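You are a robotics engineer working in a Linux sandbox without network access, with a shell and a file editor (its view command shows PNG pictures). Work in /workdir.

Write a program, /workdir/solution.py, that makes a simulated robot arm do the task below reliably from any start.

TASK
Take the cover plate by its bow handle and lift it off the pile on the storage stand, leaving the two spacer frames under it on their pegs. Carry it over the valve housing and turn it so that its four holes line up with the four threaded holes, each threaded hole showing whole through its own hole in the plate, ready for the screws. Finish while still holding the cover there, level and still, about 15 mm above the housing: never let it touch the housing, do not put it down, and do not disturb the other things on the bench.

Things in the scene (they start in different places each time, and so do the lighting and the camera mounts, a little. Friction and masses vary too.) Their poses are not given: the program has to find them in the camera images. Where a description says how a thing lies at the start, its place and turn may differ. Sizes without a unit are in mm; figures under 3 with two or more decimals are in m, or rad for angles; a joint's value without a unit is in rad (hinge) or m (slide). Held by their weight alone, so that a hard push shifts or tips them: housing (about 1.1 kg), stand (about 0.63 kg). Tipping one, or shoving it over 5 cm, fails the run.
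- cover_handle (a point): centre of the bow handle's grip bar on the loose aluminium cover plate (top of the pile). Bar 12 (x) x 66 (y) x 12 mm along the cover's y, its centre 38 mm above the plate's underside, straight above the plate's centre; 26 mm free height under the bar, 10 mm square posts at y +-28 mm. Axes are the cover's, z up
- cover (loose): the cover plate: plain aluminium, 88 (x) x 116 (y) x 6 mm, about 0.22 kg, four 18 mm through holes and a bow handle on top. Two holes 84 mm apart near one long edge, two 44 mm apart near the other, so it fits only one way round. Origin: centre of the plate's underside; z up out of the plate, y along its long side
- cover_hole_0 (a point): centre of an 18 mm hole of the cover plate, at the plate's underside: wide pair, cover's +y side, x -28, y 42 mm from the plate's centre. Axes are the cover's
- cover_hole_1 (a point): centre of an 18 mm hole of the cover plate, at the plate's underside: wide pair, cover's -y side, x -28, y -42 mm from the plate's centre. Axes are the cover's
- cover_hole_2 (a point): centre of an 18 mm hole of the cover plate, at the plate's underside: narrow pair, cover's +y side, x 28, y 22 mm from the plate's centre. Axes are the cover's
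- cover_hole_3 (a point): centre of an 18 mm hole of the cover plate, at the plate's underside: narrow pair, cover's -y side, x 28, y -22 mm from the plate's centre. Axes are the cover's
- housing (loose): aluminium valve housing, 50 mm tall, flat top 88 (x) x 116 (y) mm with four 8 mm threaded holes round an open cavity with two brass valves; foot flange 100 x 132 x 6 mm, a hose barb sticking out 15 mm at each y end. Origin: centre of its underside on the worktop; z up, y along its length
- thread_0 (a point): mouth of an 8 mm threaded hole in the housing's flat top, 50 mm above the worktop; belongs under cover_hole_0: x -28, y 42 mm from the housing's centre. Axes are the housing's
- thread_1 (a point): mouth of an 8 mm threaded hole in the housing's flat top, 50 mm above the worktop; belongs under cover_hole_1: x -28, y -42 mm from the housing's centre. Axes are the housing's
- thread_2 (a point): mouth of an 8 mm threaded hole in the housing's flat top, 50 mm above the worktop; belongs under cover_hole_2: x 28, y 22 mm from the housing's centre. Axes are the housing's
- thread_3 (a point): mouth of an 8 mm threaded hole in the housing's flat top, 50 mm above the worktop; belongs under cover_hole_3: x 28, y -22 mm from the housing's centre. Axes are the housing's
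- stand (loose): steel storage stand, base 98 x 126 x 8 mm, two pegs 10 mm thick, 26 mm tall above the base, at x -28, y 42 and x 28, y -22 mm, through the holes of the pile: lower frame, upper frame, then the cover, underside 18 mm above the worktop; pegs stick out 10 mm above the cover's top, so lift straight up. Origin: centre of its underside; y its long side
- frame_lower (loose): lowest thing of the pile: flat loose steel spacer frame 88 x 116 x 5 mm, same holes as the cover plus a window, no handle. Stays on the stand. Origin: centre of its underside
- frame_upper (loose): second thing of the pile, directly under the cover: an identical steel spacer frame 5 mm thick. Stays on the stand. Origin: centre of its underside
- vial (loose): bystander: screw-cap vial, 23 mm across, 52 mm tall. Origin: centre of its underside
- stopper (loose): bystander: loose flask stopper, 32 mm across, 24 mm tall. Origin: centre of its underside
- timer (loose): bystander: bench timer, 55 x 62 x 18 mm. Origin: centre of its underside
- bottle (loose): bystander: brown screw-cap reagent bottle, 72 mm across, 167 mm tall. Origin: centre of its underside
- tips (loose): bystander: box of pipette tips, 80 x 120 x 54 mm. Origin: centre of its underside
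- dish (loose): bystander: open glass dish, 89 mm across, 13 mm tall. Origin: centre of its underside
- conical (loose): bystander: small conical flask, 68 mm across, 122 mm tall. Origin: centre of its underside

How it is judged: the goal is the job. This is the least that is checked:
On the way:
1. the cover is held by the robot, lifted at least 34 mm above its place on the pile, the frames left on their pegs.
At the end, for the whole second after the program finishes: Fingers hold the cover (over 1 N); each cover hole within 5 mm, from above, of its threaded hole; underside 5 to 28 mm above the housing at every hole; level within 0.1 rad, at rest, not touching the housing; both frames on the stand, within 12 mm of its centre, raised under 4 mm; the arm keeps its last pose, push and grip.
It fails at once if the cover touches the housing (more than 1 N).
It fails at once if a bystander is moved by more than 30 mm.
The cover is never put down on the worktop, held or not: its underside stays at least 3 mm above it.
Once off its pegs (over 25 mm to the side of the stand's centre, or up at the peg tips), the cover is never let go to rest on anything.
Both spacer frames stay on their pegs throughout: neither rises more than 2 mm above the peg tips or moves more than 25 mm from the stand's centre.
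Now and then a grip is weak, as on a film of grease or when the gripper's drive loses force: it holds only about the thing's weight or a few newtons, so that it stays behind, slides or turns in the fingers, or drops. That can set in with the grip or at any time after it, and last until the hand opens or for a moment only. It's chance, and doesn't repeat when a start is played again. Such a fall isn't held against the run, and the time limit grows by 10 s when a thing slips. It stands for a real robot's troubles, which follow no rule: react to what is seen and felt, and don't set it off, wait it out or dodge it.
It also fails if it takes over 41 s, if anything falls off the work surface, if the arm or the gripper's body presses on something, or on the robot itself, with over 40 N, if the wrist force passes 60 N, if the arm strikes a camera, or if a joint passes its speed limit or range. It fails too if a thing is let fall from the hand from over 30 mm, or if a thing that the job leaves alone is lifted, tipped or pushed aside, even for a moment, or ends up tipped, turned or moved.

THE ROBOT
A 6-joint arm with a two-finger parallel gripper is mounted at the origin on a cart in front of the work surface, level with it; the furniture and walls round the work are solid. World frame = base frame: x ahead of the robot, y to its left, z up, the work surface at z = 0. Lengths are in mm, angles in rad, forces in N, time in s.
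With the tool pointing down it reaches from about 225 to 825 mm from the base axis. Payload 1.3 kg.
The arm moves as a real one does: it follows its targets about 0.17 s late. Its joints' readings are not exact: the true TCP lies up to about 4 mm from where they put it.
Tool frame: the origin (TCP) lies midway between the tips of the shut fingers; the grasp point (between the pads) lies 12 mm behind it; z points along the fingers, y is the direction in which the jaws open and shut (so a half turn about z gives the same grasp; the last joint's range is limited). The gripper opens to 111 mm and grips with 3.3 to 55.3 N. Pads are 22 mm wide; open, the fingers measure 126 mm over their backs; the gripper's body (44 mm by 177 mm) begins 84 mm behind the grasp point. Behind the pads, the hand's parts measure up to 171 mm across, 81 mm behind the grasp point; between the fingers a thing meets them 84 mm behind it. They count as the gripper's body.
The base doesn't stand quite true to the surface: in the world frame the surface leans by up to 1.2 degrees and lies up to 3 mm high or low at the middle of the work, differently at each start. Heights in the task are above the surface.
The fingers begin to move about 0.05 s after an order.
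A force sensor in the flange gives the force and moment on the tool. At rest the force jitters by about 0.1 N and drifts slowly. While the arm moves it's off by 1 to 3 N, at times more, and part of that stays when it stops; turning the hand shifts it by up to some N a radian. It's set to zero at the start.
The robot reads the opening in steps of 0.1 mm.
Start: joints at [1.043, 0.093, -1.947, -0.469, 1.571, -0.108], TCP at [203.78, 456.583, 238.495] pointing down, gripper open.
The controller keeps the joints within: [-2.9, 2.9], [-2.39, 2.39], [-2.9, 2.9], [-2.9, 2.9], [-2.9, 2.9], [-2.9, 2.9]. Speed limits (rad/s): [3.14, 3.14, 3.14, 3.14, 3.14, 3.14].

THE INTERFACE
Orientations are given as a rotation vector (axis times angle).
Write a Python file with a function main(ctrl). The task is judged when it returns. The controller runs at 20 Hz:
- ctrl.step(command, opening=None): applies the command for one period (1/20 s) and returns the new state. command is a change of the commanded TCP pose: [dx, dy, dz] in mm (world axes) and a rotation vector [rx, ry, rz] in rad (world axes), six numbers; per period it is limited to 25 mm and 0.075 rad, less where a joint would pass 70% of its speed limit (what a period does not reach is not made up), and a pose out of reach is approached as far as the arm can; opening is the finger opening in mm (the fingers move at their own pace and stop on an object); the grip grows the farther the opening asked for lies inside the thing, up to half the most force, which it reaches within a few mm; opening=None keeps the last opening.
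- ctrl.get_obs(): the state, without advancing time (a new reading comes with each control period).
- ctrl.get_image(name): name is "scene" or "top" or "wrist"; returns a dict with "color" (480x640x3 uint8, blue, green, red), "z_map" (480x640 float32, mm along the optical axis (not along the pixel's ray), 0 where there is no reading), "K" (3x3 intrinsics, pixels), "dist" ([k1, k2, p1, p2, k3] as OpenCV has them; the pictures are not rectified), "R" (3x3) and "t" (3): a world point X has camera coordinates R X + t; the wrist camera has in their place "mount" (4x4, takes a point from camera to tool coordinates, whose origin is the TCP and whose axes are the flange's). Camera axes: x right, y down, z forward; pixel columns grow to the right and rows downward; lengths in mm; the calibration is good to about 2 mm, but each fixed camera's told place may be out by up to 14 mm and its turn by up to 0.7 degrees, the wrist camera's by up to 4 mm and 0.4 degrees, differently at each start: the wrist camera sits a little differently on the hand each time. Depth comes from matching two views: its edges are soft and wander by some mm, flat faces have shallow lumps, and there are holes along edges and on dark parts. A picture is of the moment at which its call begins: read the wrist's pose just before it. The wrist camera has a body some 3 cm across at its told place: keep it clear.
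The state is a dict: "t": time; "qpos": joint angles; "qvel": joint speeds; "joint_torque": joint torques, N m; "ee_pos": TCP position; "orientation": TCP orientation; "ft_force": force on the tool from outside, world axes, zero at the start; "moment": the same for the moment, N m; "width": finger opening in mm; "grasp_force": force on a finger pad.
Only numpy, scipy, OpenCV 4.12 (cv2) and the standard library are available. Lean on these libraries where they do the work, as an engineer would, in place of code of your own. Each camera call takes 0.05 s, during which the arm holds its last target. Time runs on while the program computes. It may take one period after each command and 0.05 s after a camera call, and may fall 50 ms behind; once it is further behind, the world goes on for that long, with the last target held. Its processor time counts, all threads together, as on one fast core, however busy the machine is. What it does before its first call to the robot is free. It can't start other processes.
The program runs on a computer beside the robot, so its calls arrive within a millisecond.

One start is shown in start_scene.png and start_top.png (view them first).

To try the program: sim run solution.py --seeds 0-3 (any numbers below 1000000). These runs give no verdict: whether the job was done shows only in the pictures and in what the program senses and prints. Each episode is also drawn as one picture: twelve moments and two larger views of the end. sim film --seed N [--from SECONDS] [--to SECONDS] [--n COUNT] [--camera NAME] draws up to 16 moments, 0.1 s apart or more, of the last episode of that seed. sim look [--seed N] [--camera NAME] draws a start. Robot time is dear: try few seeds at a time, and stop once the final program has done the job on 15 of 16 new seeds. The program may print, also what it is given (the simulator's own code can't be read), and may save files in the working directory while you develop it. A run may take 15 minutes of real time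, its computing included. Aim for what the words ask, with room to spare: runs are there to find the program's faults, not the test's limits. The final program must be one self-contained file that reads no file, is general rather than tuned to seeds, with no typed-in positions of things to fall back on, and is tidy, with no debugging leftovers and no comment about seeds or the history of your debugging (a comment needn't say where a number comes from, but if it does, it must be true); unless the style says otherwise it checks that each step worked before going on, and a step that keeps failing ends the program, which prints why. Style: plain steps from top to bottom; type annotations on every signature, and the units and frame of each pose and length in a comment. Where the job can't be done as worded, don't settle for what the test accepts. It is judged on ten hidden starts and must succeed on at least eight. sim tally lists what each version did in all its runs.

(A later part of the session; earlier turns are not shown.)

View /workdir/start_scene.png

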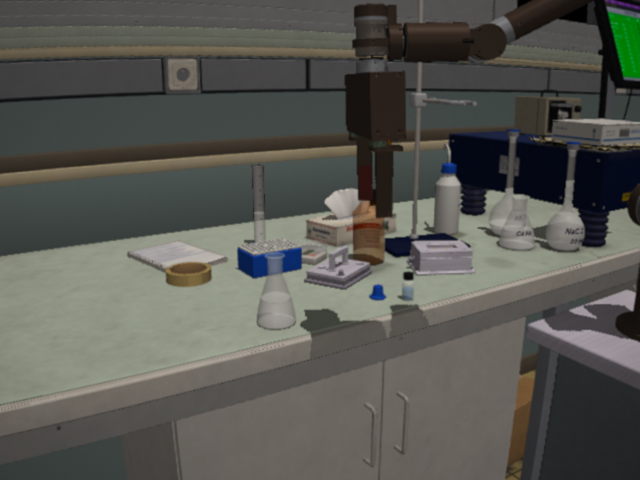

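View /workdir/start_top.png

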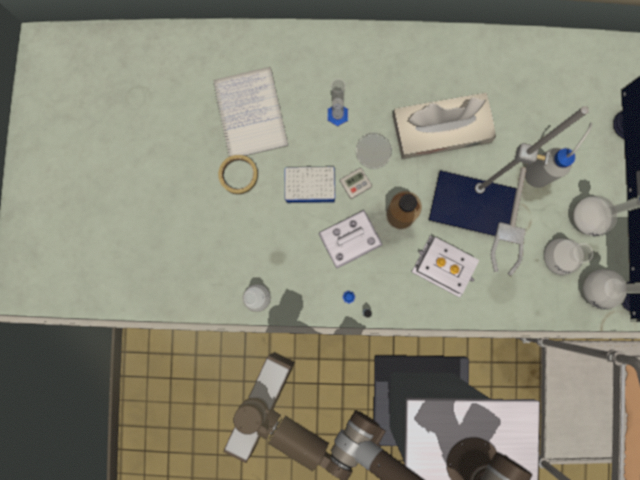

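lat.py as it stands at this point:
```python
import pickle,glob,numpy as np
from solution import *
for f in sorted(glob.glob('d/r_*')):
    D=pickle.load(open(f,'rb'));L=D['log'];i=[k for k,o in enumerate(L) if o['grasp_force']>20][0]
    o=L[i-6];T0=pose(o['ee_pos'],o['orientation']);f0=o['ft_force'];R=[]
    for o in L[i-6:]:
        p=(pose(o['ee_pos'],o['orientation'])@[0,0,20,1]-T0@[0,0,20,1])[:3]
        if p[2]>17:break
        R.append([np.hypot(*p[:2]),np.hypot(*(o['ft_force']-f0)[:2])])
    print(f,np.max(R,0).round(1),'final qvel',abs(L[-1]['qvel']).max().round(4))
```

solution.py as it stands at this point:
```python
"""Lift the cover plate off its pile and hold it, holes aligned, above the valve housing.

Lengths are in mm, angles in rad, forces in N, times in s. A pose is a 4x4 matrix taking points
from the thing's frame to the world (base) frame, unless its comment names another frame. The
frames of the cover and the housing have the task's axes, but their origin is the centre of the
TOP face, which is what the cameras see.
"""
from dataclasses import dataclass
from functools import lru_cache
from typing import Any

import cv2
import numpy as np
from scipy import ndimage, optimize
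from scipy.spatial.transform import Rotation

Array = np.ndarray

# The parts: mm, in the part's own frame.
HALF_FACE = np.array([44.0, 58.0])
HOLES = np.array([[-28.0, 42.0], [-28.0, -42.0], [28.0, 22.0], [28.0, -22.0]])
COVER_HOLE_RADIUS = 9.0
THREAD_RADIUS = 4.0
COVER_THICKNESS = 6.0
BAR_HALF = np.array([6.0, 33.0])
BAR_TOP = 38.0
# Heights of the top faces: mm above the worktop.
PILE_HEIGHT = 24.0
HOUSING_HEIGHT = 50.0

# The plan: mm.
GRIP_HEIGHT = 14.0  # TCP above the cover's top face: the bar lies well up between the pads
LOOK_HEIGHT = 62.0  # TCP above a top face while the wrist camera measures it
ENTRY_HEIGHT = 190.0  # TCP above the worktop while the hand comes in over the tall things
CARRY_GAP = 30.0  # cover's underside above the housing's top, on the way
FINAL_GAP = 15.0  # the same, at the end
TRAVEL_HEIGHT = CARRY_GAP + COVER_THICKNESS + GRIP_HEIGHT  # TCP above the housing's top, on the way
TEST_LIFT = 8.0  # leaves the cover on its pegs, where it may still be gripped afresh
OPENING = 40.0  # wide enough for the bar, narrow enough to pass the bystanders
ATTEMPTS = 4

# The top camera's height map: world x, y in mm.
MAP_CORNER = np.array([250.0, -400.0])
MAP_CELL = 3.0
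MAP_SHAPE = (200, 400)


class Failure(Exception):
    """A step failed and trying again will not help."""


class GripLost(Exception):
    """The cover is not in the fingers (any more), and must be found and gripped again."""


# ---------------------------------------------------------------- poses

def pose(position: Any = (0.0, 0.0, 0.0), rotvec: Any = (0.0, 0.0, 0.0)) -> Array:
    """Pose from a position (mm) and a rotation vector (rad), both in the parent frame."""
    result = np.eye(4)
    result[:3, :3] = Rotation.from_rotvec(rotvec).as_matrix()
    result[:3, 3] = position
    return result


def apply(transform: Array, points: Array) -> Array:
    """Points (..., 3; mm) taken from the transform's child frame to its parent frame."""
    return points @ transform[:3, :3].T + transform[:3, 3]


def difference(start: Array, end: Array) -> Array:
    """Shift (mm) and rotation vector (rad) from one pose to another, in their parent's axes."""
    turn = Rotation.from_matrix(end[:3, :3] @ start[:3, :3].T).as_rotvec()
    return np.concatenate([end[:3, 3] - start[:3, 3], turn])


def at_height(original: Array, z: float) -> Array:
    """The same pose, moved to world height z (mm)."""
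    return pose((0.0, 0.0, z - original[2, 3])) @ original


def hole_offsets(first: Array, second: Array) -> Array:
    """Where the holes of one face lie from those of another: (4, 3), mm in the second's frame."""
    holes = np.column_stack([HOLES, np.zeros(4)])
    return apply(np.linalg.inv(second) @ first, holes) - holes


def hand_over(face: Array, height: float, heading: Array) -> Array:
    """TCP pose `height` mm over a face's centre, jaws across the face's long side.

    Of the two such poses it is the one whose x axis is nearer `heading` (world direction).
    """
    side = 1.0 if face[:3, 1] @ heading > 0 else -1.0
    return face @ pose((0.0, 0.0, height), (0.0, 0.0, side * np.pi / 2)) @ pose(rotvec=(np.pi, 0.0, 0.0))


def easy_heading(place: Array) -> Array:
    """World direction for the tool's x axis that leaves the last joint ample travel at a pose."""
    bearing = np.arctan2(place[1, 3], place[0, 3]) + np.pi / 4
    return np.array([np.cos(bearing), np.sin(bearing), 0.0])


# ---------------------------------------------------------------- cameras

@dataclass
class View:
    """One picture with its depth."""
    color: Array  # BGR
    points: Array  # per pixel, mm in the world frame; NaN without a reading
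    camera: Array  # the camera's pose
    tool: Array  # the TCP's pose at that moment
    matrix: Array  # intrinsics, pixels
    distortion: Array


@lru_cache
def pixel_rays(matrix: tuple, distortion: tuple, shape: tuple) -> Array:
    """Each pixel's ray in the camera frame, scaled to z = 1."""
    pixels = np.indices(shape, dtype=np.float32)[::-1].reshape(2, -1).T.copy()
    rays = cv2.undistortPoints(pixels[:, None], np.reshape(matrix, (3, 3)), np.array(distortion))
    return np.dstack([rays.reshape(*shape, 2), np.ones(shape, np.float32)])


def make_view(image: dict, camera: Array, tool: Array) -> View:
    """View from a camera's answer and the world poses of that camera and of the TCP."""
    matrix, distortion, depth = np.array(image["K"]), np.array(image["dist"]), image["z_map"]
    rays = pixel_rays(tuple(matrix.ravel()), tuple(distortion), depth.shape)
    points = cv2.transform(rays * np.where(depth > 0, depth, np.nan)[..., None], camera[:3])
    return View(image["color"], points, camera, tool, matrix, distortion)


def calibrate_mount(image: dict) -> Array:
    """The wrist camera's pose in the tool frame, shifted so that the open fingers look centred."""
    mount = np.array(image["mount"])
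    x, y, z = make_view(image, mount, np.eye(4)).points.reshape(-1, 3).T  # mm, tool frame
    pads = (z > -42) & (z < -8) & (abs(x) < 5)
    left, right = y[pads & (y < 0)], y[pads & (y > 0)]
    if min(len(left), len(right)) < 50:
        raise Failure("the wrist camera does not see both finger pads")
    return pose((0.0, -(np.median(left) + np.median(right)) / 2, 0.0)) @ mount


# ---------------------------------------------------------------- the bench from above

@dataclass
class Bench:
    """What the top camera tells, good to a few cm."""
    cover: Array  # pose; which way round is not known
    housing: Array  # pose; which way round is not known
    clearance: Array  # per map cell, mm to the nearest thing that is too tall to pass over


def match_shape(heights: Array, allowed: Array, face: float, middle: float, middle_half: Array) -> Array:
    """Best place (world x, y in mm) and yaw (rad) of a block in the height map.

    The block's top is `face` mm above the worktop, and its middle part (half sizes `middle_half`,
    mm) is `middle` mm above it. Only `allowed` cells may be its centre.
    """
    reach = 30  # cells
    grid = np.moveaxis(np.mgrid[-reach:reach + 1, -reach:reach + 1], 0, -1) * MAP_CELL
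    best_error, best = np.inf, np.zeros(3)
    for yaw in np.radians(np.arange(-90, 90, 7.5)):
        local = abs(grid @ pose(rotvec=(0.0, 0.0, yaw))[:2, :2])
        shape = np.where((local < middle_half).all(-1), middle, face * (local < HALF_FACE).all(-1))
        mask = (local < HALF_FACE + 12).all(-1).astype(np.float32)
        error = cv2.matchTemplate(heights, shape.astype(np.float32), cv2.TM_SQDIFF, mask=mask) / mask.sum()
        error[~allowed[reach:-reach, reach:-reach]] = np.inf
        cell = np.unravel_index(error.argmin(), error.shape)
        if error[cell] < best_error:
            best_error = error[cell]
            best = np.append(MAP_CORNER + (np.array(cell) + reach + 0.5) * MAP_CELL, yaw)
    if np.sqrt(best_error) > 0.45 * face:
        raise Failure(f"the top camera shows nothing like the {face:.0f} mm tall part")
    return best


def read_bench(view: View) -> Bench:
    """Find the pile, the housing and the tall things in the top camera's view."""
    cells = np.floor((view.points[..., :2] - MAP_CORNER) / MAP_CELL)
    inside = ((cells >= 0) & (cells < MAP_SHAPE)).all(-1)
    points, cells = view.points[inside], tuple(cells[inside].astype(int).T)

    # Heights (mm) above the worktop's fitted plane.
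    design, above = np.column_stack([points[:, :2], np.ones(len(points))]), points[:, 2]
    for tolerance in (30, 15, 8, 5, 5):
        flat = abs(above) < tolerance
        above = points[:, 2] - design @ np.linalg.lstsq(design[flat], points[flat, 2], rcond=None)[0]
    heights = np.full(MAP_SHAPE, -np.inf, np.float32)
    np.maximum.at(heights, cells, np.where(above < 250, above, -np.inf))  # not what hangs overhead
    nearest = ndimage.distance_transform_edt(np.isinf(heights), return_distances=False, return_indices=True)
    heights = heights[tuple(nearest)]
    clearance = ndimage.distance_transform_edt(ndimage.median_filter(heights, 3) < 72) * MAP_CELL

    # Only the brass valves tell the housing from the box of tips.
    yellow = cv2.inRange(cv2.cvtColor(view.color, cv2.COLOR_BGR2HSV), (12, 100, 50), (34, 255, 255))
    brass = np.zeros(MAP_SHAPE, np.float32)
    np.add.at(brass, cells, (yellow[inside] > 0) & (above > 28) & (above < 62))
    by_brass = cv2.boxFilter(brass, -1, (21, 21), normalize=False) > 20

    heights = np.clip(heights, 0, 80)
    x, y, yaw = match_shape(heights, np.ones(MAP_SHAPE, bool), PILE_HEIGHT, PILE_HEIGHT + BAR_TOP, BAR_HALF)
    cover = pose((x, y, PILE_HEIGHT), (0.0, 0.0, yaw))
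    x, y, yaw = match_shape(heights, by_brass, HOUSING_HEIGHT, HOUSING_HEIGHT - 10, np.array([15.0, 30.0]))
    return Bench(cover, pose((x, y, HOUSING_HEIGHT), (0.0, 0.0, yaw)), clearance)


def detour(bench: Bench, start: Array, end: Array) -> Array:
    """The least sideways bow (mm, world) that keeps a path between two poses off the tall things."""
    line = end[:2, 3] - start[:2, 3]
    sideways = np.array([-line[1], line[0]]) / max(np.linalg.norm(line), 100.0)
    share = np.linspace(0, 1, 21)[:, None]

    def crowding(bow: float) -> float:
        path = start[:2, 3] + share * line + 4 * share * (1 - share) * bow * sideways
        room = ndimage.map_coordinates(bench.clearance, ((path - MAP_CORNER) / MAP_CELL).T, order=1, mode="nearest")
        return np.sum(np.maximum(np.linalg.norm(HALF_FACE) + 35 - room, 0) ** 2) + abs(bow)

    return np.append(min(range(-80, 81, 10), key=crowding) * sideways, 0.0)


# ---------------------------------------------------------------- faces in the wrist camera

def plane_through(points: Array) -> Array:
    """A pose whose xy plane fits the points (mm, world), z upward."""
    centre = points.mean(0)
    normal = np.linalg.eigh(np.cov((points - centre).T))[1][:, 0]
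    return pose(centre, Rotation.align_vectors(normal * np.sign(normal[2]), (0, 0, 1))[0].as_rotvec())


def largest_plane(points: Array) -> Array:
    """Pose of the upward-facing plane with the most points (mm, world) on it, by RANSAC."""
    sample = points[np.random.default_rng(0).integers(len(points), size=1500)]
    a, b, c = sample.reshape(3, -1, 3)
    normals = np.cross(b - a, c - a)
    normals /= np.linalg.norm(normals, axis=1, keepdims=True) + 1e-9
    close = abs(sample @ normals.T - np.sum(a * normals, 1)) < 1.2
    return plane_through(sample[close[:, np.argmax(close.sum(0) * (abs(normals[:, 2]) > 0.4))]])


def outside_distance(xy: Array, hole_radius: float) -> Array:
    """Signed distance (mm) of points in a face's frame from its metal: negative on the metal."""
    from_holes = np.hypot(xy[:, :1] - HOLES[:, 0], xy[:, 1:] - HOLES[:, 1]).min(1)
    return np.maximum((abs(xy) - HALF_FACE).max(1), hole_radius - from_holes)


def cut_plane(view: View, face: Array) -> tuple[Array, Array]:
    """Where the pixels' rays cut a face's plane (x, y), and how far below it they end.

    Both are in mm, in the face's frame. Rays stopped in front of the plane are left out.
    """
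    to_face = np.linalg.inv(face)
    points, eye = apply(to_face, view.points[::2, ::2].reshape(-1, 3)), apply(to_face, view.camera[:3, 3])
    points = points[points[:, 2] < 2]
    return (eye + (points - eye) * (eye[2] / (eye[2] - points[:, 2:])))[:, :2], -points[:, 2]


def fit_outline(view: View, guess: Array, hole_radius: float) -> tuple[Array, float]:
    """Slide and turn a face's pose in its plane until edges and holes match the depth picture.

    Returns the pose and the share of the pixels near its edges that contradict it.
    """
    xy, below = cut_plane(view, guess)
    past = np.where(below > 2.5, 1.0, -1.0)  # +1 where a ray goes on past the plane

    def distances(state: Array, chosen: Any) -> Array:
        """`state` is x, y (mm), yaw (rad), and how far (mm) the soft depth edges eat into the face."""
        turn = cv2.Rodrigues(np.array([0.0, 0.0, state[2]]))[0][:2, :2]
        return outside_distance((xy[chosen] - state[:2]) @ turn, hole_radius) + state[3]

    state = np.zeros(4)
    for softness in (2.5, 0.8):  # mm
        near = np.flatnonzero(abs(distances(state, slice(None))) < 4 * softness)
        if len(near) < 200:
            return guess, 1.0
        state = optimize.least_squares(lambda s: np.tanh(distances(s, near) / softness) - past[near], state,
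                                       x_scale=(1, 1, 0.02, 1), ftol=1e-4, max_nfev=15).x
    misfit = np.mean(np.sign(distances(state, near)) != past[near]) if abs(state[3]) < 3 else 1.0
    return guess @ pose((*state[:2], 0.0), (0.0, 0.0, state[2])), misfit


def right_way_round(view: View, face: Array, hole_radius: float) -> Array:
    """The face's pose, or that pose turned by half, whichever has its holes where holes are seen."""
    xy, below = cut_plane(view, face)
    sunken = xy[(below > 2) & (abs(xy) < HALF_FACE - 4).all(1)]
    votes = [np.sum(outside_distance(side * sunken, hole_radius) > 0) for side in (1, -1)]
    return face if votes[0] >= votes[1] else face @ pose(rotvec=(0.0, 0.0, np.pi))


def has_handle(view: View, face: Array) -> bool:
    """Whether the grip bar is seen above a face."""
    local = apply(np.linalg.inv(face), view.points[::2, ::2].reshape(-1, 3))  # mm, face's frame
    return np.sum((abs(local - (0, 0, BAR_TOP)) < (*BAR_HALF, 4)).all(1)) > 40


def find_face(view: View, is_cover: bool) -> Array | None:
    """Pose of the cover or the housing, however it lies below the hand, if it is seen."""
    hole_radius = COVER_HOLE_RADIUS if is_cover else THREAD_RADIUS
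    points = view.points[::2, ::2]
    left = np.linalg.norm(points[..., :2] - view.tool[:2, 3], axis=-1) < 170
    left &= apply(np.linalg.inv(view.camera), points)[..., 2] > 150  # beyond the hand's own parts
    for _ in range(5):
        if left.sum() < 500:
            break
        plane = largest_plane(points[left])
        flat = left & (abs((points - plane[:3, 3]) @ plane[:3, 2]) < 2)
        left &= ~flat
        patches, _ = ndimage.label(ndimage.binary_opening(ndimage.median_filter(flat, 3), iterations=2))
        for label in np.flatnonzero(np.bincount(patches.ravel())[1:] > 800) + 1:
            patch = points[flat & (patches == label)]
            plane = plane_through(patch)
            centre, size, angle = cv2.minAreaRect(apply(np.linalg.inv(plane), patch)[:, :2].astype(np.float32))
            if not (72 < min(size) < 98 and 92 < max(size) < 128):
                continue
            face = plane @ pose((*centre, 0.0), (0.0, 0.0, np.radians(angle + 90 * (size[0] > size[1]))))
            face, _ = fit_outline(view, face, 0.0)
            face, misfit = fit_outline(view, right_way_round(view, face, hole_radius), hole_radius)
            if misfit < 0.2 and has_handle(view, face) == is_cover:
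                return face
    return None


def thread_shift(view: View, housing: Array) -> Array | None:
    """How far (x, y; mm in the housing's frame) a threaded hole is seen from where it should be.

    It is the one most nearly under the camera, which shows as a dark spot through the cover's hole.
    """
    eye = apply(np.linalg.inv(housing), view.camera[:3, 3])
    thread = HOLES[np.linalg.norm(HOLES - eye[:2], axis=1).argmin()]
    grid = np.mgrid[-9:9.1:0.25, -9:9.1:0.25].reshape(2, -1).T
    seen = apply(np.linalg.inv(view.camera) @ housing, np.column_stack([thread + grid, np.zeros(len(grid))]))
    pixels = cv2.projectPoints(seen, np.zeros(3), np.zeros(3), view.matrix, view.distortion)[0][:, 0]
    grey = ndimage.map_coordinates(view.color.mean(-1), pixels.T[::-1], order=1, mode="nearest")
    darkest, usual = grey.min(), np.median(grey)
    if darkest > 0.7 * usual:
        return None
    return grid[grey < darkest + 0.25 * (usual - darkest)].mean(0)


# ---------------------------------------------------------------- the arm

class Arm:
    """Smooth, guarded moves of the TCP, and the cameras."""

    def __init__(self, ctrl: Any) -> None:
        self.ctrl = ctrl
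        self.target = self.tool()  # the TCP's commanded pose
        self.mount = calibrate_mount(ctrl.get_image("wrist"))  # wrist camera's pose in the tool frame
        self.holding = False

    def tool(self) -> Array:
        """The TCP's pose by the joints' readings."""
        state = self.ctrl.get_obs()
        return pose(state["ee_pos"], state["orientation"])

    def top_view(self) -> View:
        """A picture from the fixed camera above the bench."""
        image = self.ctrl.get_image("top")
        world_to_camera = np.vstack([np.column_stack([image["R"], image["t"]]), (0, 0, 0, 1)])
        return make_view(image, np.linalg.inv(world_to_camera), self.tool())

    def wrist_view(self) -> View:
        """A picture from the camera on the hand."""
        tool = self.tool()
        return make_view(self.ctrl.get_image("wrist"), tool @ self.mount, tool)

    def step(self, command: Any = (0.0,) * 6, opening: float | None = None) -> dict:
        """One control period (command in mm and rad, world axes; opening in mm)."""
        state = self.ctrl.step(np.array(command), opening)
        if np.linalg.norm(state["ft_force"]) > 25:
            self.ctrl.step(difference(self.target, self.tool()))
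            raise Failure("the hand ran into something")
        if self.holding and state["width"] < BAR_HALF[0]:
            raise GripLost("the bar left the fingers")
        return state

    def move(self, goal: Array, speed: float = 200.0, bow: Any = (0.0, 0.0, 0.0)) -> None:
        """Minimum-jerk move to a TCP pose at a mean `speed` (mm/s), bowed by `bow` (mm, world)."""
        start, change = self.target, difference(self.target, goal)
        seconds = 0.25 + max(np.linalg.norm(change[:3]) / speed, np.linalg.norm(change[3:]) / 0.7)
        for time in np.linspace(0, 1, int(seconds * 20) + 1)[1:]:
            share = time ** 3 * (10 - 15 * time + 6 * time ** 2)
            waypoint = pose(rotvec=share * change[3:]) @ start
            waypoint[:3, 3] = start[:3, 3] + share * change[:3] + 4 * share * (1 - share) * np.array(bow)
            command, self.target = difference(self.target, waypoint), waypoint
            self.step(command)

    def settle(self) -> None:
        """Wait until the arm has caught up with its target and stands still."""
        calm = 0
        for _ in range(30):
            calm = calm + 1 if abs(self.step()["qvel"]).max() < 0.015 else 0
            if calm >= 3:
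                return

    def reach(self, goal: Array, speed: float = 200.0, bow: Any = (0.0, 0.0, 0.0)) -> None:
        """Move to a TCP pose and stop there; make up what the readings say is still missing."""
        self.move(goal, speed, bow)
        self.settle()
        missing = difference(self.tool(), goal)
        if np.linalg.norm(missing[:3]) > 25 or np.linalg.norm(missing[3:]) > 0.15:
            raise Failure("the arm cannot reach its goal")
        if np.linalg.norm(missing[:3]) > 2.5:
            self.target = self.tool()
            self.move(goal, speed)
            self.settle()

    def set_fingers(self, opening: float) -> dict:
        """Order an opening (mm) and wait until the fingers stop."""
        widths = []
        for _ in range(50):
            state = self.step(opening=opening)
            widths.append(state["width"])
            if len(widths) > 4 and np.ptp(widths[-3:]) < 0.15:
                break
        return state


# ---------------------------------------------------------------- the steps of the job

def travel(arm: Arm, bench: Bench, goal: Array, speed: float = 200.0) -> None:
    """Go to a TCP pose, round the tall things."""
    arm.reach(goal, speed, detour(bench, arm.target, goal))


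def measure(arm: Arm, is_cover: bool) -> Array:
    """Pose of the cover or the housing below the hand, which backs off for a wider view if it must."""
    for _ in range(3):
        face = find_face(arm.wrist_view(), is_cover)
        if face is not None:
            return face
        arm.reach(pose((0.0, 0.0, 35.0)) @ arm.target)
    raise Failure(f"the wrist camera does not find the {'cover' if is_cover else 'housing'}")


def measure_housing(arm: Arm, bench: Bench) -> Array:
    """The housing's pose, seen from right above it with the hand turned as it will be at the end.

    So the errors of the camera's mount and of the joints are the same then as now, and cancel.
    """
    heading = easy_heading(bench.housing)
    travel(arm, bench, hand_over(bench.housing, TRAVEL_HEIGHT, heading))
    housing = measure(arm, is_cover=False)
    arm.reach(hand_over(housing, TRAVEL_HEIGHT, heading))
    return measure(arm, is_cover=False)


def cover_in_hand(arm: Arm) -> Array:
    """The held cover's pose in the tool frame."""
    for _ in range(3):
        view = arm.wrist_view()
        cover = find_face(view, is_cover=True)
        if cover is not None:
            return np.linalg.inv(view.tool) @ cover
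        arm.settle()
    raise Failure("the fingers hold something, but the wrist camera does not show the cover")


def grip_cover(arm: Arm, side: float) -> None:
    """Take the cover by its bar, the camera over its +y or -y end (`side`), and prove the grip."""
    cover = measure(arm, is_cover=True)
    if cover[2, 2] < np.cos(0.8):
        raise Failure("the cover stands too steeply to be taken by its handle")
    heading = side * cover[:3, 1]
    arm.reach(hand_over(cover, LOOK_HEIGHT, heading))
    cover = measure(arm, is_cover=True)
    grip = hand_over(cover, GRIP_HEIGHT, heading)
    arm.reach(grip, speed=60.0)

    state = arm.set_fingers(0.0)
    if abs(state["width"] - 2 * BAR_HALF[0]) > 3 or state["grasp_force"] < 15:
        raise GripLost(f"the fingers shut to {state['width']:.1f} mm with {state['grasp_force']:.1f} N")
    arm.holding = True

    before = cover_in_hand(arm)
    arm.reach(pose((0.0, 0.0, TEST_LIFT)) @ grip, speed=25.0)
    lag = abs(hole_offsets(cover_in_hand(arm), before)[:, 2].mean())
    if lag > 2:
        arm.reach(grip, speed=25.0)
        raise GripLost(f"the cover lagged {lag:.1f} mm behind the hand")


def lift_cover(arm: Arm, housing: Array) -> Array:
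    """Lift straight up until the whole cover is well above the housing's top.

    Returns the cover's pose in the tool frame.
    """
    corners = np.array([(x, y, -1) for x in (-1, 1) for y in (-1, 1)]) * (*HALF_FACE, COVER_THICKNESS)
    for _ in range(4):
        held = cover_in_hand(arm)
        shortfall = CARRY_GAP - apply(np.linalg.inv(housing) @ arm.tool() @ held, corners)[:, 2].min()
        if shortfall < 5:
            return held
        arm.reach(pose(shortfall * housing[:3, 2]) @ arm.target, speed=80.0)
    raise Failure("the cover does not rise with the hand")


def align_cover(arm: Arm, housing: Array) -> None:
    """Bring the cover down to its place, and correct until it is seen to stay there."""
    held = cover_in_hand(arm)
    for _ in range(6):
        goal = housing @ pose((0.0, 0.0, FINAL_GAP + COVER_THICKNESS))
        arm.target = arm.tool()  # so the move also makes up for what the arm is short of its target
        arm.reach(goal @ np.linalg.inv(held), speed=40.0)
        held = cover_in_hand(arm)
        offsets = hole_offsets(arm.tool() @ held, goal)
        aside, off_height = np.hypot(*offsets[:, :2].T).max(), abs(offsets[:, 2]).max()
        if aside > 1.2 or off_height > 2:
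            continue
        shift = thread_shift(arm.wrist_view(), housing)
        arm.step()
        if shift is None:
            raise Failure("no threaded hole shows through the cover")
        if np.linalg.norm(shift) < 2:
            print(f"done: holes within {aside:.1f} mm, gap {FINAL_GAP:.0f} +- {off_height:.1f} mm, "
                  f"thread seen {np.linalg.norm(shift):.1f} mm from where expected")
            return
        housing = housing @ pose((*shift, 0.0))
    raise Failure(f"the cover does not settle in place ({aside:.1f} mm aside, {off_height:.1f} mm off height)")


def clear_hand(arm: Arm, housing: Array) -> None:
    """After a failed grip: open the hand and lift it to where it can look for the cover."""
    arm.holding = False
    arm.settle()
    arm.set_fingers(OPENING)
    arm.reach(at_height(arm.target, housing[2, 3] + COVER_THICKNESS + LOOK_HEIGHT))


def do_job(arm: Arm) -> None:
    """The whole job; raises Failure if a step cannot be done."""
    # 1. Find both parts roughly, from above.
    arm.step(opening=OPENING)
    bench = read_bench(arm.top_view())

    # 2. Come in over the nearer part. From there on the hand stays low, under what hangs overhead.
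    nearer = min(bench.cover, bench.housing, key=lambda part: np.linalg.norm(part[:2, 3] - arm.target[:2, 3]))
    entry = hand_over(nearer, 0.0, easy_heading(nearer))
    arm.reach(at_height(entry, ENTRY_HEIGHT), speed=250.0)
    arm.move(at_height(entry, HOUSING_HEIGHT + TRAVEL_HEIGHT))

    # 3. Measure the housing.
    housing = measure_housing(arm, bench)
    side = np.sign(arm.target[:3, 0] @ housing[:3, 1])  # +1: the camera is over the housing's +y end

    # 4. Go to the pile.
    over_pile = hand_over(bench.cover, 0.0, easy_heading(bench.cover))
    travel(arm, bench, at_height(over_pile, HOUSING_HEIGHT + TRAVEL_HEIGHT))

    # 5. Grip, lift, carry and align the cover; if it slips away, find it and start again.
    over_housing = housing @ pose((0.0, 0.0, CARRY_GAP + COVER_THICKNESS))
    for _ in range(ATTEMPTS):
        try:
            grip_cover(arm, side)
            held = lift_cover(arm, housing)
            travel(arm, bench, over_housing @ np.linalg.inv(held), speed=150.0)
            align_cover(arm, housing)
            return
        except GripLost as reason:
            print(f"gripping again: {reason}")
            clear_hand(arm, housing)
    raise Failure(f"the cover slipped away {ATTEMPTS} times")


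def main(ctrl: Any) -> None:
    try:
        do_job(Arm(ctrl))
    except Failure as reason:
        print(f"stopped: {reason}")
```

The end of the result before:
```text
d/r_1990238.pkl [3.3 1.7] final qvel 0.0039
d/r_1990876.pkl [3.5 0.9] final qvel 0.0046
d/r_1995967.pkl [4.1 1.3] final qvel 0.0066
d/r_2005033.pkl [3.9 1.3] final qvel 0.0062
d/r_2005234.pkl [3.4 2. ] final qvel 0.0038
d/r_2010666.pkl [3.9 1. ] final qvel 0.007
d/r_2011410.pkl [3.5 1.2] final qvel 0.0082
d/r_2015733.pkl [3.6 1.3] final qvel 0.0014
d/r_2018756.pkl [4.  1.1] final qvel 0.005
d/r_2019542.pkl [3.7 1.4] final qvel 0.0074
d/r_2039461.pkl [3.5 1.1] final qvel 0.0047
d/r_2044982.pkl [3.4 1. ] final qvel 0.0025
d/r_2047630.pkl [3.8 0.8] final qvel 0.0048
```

```bash
cd /workdir; python3 - <<'E'
s=open('solution.py').read()
a="    arm.reach(grip, speed=60.0)\n"
assert a in s
s=s.replace(a,"""    # End on an upward move: the joints' slack is then taken up before the cover is on the hand.
    arm.move(hand_over(cover, GRIP_HEIGHT - 5, heading), speed=70.0)
    arm.settle()
    arm.reach(grip, speed=20.0)
""")
open('solution.py','w').write(s)
E
cat > hook.py <<'E'

_st={'n':0}
def HOOK(s,cmd,opening):
    hs=[i['face'] for i in s.ims if i.get('is_cover')==False and i['face'] is not None]
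    if not hs or not s.log: return cmd,opening
    o=s.log[-1]; d=np.hypot(*(o['ee_pos'][:2]-hs[-1][:2,3])); z=o['ee_pos'][2]-hs[-1][2,3]
    if _st['n']==0 and o['grasp_force']>20 and (COND): _st['n']=1; print('   INJECT',o['t'],d,z)
    if 0<_st['n']<=7:
        _st['n']+=1
        if opening is None: opening=15. if _st['n']<8 else 0.
    return cmd,opening
E
mk(){ (cat solution.py rec_tail.py; sed "s/COND/$2/" hook.py) > $1; }
mk devA.py "z>40 and d<170"; mk devB.py "d<5 and z<40"; mk devC.py "z>20";  mk devD.py "z>40 and d<85"
sim run devA.py --seeds 3; sim run devB.py --seeds 2; sim run devC.py --seeds 6; sim run devD.py --seeds 4; python3 lat.py
```

```text
seed 3: ran (36.59 s, 2.54 s of it while the program computed)
  peaks (forces smoothed over 0.04 s; joint_speed as a share of its limit): {'wrist_N': 4.2, 'joint_speed': 0.4}
  printed:
       5.4 hou [462.8 210.6  49. ] yaw 4.9 n [-0.02  -0.001] | hand [ 8.7  2.1 50.7] [ 0.002 -0.021] w 40.0 F 0.0 [-0.8  0.4 -1. ]
       6.4 hou [462.8 210.7  49.1] yaw 5.0 n [-0.02  -0.002] | hand [-0.4 -0.6 50.4] [ 0.002 -0.   ] w 40.0 F 0.0 [-0.6  0.1 -0.6]
       8.8 cov [417.5 429.9  23.7] yaw -24.7 n [-0.019 -0.005] | hand [ 9.6 -4.9 76.4] [-0.012 -0.013] w 40.0 F 0.0 [-0.2 -0.3 -1.1]
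       9.8 cov [417.5 430.1  23.7] yaw -24.6 n [-0.018 -0.005] | hand [-1.  -0.4 62.7] [ 0.003 -0.   ] w 40.0 F 0.0 [-0.1 -0.1 -0.4]
       12.5 cov [417.3 430.2  23.6] yaw -24.8 n [-0.02  -0.006] | hand [ 0.5 -0.5 13.6] [-0.002  0.   ] w 11.8 F 27.6 [-0.3 -0.3 -0.8]
       13.5 cov [417.9 429.9  23.6] yaw -24.9 n [-0.02  -0.006] | hand [-0.1 -0.6 21.9] [-0.001  0.   ] w 11.8 F 24.7 [-0.3 -0.4 -3.6]
    gripping again: the cover lagged 8.3 mm behind the hand
       17.5 cov [417.  431.   23.7] yaw -24.9 n [-0.019 -0.005] | hand [-0.7 -1.9 94. ] [ 0. -0.] w 40.0 F 0.0 [-0.4 -0.1 -1.6]
       18.7 cov [416.9 431.1  23.6] yaw -24.7 n [-0.018 -0.005] | hand [-1.  -0.7 63.7] [0.004 0.002] w 40.0 F 0.0 [-0.3  0.3 -0.9]
       21.6 cov [416.5 431.5  23.6] yaw -24.9 n [-0.019 -0.005] | hand [ 0.3 -0.4 14.5] [-0. -0.] w 11.8 F 27.7 [-1.   0.1 -0.6]
       22.6 cov [417.  431.8  31.7] yaw -24.9 n [-0.017 -0.008] | hand [ 0.4 -0.5 14.5] [-0.001  0.003] w 11.8 F 27.6 [-0.3 -0.3 -4.2]
       22.7 cov [417.  431.9  31.8] yaw -24.9 n [-0.018 -0.008] | hand [ 0.4 -0.5 14.5] [-0.001  0.002] w 11.8 F 27.6 [-0.2 -0.  -4. ]
       24.1 cov [416.5 431.3  84.8] yaw -25.0 n [-0.018 -0.007] | hand [ 0.5 -0.5 14.5] [-0.001  0.002] w 11.8 F 27.6 [-0.1  0.1 -4.3]
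       INJECT 25.0167 163.82009784799885 52.90638548605074
    gripping again: the bar left the fingers
       27.4 cov [509.8 347.5  10.4] yaw 20.4 n [ 0.028 -0.032] | hand [110.3  54.2 108.3] [-0.03   0.048] w 40.0 F 0.0 [-0.7  0.1 -1.3]
       30.1 cov [509.7 348.2  11. ] yaw 20.1 n [ 0.033 -0.024] | hand [-2.   0.4 61.6] [0.007 0.007] w 40.0 F 0.0 [-1.  -0.1 -0.4]
       33.4 cov [510.  348.7  10.9] yaw 20.0 n [ 0.033 -0.023] | hand [ 0.2 -0.4 15.2] [0.001 0.002] w 11.8 F 27.6 [-1.3  0.9 -0.8]
       34.4 cov [510.1 348.1  18.8] yaw 20.0 n [ 0.026 -0.018] | hand [ 0.2 -0.5 15.1] [ 0.007 -0.003] w 11.8 F 27.7 [-1.1  0.1 -3.8]
       34.6 none
       34.8 none
       35.1 none
    stopped: the fingers hold something, but the wrist camera does not show the cover
       end t=35.3 r_2047630
seed 3 drawn, picture: /workdir/pics/film_28_3.png
1 run
seed 2: ran (20.77 s, 1.92 s of it while the program computed)
  peaks (forces smoothed over 0.04 s; joint_speed as a share of its limit): {'wrist_N': 4.35, 'joint_speed': 0.21}
  printed:
       5.2 hou [476.4 403.9  51.9] yaw -28.4 n [-0.008 -0.012] | hand [-11.9  -3.9  48.4] [-0.014 -0.002] w 40.0 F 0.0 [-0.1 -0.5  0.5]
       6.2 hou [476.4 403.8  51.8] yaw -28.7 n [-0.009 -0.012] | hand [-0.3  0.4 49.2] [-0.002 -0.   ] w 40.0 F 0.0 [ 0.   0.2 -0.2]
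       7.8 cov [423.8 217.3  22.7] yaw -31.4 n [-0.009 -0.012] | hand [-10.1  -6.5  77. ] [-0.016 -0.001] w 40.0 F 0.0 [-0.2 -0.3 -0.1]
       8.8 cov [423.5 217.2  22.7] yaw -31.3 n [-0.008 -0.011] | hand [-0.6 -0.1 62.1] [0.001 0.002] w 40.0 F 0.0 [-0.1 -0.5 -0.1]
       11.4 cov [422.7 217.7  22.5] yaw -31.5 n [-0.009 -0.012] | hand [ 0.9 -0.3 13.2] [-0.004 -0.001] w 11.8 F 27.6 [-0.3 -0.7  0.1]
       12.3 cov [423.4 218.4  30.9] yaw -31.6 n [-0.009 -0.014] | hand [ 0.9 -0.3 13.2] [-0.005  0.   ] w 11.8 F 27.6 [-0.  -0.3 -2.8]
       12.4 cov [423.4 218.4  30.9] yaw -31.4 n [-0.01  -0.014] | hand [ 0.9 -0.2 13.2] [-0.004 -0.   ] w 11.8 F 27.6 [ 0.1 -0.1 -2.8]
       13.9 cov [422.6 218.2  84.9] yaw -31.5 n [-0.009 -0.014] | hand [ 0.9 -0.3 13.2] [-0.005 -0.   ] w 11.8 F 27.6 [ 0.4 -0.4 -2.9]
       16.1 cov [475.5 403.9  87.3] yaw -28.5 n [-0.009 -0.011] | hand [ 0.9 -0.3 13.2] [-0.005 -0.   ] w 11.8 F 27.6 [-0.3 -0.4 -1.7]
       INJECT 16.8167 0.8261627189683932 38.403792137053344
       17.6 cov [476.9 404.5  57.8] yaw -28.9 n [-0.009 -0.012] | hand [ 0.9 -0.2 29.2] [-0.    -0.002] w 11.7 F 27.7 [-0.4  0.8  1.8]
       19.2 cov [476.9 403.4  73.3] yaw -28.6 n [-0.013 -0.01 ] | hand [ 1.1 -0.  29.2] [-0.    -0.007] w 11.7 F 27.6 [ 0.  -0.3 -2.6]
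    done: holes within 0.7 mm, gap 15 +- 0.7 mm, thread seen 0.6 mm from where expected
       end t=19.5 r_2019542
seed 2 drawn, picture: /workdir/pics/film_29_2.png
1 run
seed 6: ran (26.87 s, 2.87 s of it while the program computed)
  peaks (forces smoothed over 0.04 s; joint_speed as a share of its limit): {'wrist_N': 2.79, 'joint_speed': 0.33}
  printed:
       4.8 hou [450.3 392.8  58.9] yaw -9.0 n [ 0.014 -0.001] | hand [ 3.4 -0.9 41.4] [0.    0.015] w 40.0 F 0.0 [-1.5  0.2 -0.2]
       5.8 hou [450.4 393.   58.9] yaw -9.1 n [ 0.014 -0.001] | hand [ 0.9 -0.2 49.2] [-0.003  0.001] w 40.0 F 0.0 [-1.5 -0.1 -0.8]
       7.7 cov [431.5 188.1  32.2] yaw -11.9 n [0.015 0.001] | hand [ 1.8 -1.7 68. ] [0.003 0.017] w 40.0 F 0.0 [-0.5  0.5 -0.4]
       8.9 cov [431.4 187.8  32.2] yaw -11.9 n [ 0.015 -0.001] | hand [ 1.  -1.3 62.3] [-0.002  0.002] w 40.0 F 0.0 [-1.1 -0.1 -0.1]
       11.7 cov [432.  188.2  32. ] yaw -12.0 n [ 0.014 -0.   ] | hand [ 1.7 -0.3 13.8] [-0.002 -0.   ] w 11.8 F 27.6 [-0.7  0.1 -0.9]
       12.7 cov [432.4 188.3  40.2] yaw -12.0 n [ 0.014 -0.   ] | hand [ 1.7 -0.4 13.8] [-0.001  0.   ] w 11.8 F 27.6 [-0.6  0.1 -2.6]
       12.9 cov [432.4 188.4  40.3] yaw -12.0 n [ 0.014 -0.001] | hand [ 1.7 -0.4 13.8] [-0.002  0.   ] w 11.8 F 27.6 [-0.9  0.  -2.7]
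       INJECT 13.625 207.4911326308525 21.511076481946255
    gripping again: the bar left the fingers
       15.6 cov [434.3 188.6  32.2] yaw -11.8 n [0.014 0.   ] | hand [ 2.8  1.7 94.5] [-0.001  0.   ] w 40.0 F 0.0 [-0.8  0.4 -0.7]
       16.7 cov [434.3 188.9  32.2] yaw -12.1 n [0.014 0.   ] | hand [ 1.4 -2.3 62.9] [-0.     0.004] w 40.0 F 0.0 [-0.3 -0.2 -0.5]
       19.4 cov [434.9 189.2  32. ] yaw -12.2 n [ 0.014 -0.001] | hand [ 1.5 -0.4 13.9] [-0.003  0.001] w 11.8 F 27.6 [-0.7  0.2 -1.1]
       20.4 cov [435.3 189.2  40.1] yaw -12.2 n [ 0.014 -0.002] | hand [ 1.6 -0.4 13.9] [-0.004  0.002] w 11.8 F 27.6 [-1.   0.3 -2.3]
       20.6 cov [435.4 189.2  40.2] yaw -12.2 n [ 0.015 -0.001] | hand [ 1.6 -0.3 13.9] [-0.003  0.002] w 11.8 F 27.7 [-1.2  0.1 -2.1]
       22.0 cov [435.9 189.5  94.7] yaw -12.1 n [ 0.014 -0.001] | hand [ 1.7 -0.3 13.9] [-0.003  0.002] w 11.8 F 27.6 [-0.9  0.2 -2.6]
       24.2 cov [451.8 391.8  94.9] yaw -9.3 n [0.012 0.001] | hand [ 1.6 -0.4 13.9] [-0.003  0.002] w 11.8 F 27.6 [-1.1 -0.3 -2.1]
       25.3 cov [451.3 393.   80.4] yaw -9.2 n [ 0.012 -0.001] | hand [ 1.6 -0.3 13.9] [-0.003  0.001] w 11.8 F 27.6 [-1.2  0.2 -1.5]
    done: holes within 0.4 mm, gap 15 +- 0.3 mm, thread seen 0.5 mm from where expected
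       end t=25.6 r_2005033
seed 6 drawn, picture: /workdir/pics/film_30_6.png
1 run
seed 4: ran (35.58 s, 3.12 s of it while the program computed)
  peaks (forces smoothed over 0.04 s; joint_speed as a share of its limit): {'wrist_N': 4.19, 'joint_speed': 0.21}
  printed:
       5.6 hou [445.9 469.3  52.7] yaw -29.2 n [0.011 0.005] | hand [ 0.9 11.2 48.1] [0.011 0.009] w 40.0 F 0.0 [0.2 0.3 0. ]
       7.7 hou [445.9 469.2  52.7] yaw -29.0 n [0.012 0.004] | hand [ 0.8 -2.8 50. ] [-0.002  0.007] w 40.0 F 0.0 [ 0.   0.4 -0.3]
       10.4 cov [466.8 259.6  26.9] yaw -22.5 n [0.012 0.006] | hand [-4.6 15.  73.4] [0.009 0.011] w 40.0 F 0.0 [0.2 0.2 0.2]
       11.8 cov [467.  259.7  26.9] yaw -22.3 n [0.012 0.007] | hand [-0.4  1.3 61.9] [-0.001  0.001] w 40.0 F 0.0 [0.3 0.2 0.1]
       14.4 cov [466.2 259.8  26.8] yaw -22.2 n [0.011 0.007] | hand [ 1.1 -0.6 13.4] [-0.006  0.002] w 11.7 F 27.6 [-0.4 -0.3 -0.6]
       15.4 cov [466.4 261.1  35.2] yaw -22.1 n [0.011 0.001] | hand [ 1.  -0.5 13.4] [-0.007  0.002] w 11.7 F 27.6 [ 0.1  0.  -3.1]
       15.5 cov [466.5 261.1  35.3] yaw -22.1 n [0.011 0.001] | hand [ 1.  -0.5 13.4] [-0.007  0.002] w 11.7 F 27.6 [-0.1 -0.1 -3.4]
       16.9 cov [466.8 261.7  89.2] yaw -22.1 n [0.011 0.001] | hand [ 1.1 -0.5 13.4] [-0.008  0.002] w 11.7 F 27.6 [ 0.3 -0.2 -3. ]
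       INJECT 18.2 73.59753369357423 52.66024782201643
    gripping again: the bar left the fingers
       20.4 cov [449.4 434.4  58.8] yaw -27.6 n [0.011 0.003] | hand [-27.2  20.   61.7] [-0.011  0.003] w 40.0 F 0.0 [ 0.2  0.4 -0.2]
       21.7 cov [449.4 434.2  58.7] yaw -27.4 n [0.011 0.006] | hand [ 0.1 -0.5 62.1] [0.001 0.001] w 40.0 F 0.0 [-0.5  0.5  0.2]
       25.0 cov [449.4 434.2  58.7] yaw -27.3 n [0.011 0.005] | hand [-1.2 -0.6 15.6] [0.002 0.002] w 11.7 F 27.6 [-0.2 -0.  -0.3]
       25.9 cov [449.5 434.3  66.5] yaw -27.4 n [0.011 0.004] | hand [-1.2 -0.5 15.7] [0.001 0.002] w 11.7 F 27.6 [ 0.2  0.1 -2.8]
       26.1 cov [449.7 434.3  66.7] yaw -27.3 n [0.01  0.004] | hand [-1.2 -0.5 15.7] [0.001 0.002] w 11.7 F 27.6 [-0.3  0.4 -3.1]
       27.1 cov [449.7 434.3  88.6] yaw -27.3 n [0.011 0.005] | hand [-1.3 -0.4 15.7] [0.002 0.002] w 11.7 F 27.6 [-0.5  0.5 -3.4]
       29.9 cov [450.5 467.4  89.7] yaw -29.3 n [0.008 0.005] | hand [-1.2 -0.4 15.7] [0.001 0.003] w 11.7 F 27.6 [-0.1  0.  -3.1]
       31.0 cov [444.7 469.   72.9] yaw -28.9 n [0.016 0.003] | hand [-1.3 -0.4 15.7] [0.001 0.003] w 11.7 F 27.6 [-0.1  0.2 -2.9]
       31.6 cov [445.  468.3  72.4] yaw -29.1 n [0.013 0.007] | hand [-1.2 -0.5 15.7] [0.001 0.002] w 11.7 F 27.6 [-0.3 -0.2 -2.8]
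       32.2 cov [447.2 470.1  74.7] yaw -29.0 n [0.009 0.003] | hand [-1.3 -0.4 15.7] [0.001 0.002] w 11.7 F 27.6 [-0.4 -0.2 -3.3]
       32.8 cov [446.9 470.2  74.7] yaw -28.8 n [0.011 0.003] | hand [-1.2 -0.4 15.7] [0.001 0.002] w 11.7 F 27.6 [-0.   0.2 -3.4]
       33.5 cov [445.2 468.7  72.8] yaw -29.0 n [0.015 0.006] | hand [-1.3 -0.4 15.7] [0.001 0.003] w 11.7 F 27.6 [-0.1  0.4 -2.9]
       34.1 cov [446.1 468.2  72.9] yaw -29.2 n [0.012 0.006] | hand [-1.3 -0.5 15.7] [0.001 0.002] w 11.7 F 27.6 [ 0.1  0.1 -2.9]
    stopped: the cover does not settle in place (1.3 mm aside, 0.9 mm off height)
       end t=34.3 r_1995967
seed 4 drawn, picture: /workdir/pics/film_31_4.png
1 run
d/r_1990238.pkl [3.3 1.7] final qvel 0.0039
d/r_1990876.pkl [3.5 0.9] final qvel 0.0046
d/r_1995967.pkl [1.5 2.3] final qvel 0.0038
d/r_2005033.pkl [1.8 1.4] final qvel 0.0041
d/r_2005234.pkl [3.4 2. ] final qvel 0.0038
d/r_2010666.pkl [3.9 1. ] final qvel 0.007
d/r_2011410.pkl [3.5 1.2] final qvel 0.0082
d/r_2015733.pkl [3.6 1.3] final qvel 0.0014
d/r_2018756.pkl [4.  1.1] final qvel 0.005
d/r_2019542.pkl [1.2 0.9] final qvel 0.0014
d/r_2039461.pkl [3.5 1.1] final qvel 0.0047
d/r_2044982.pkl [3.4 1. ] final qvel 0.0025
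d/r_2047630.pkl [8.9 1.5] final qvel 0.0128
```

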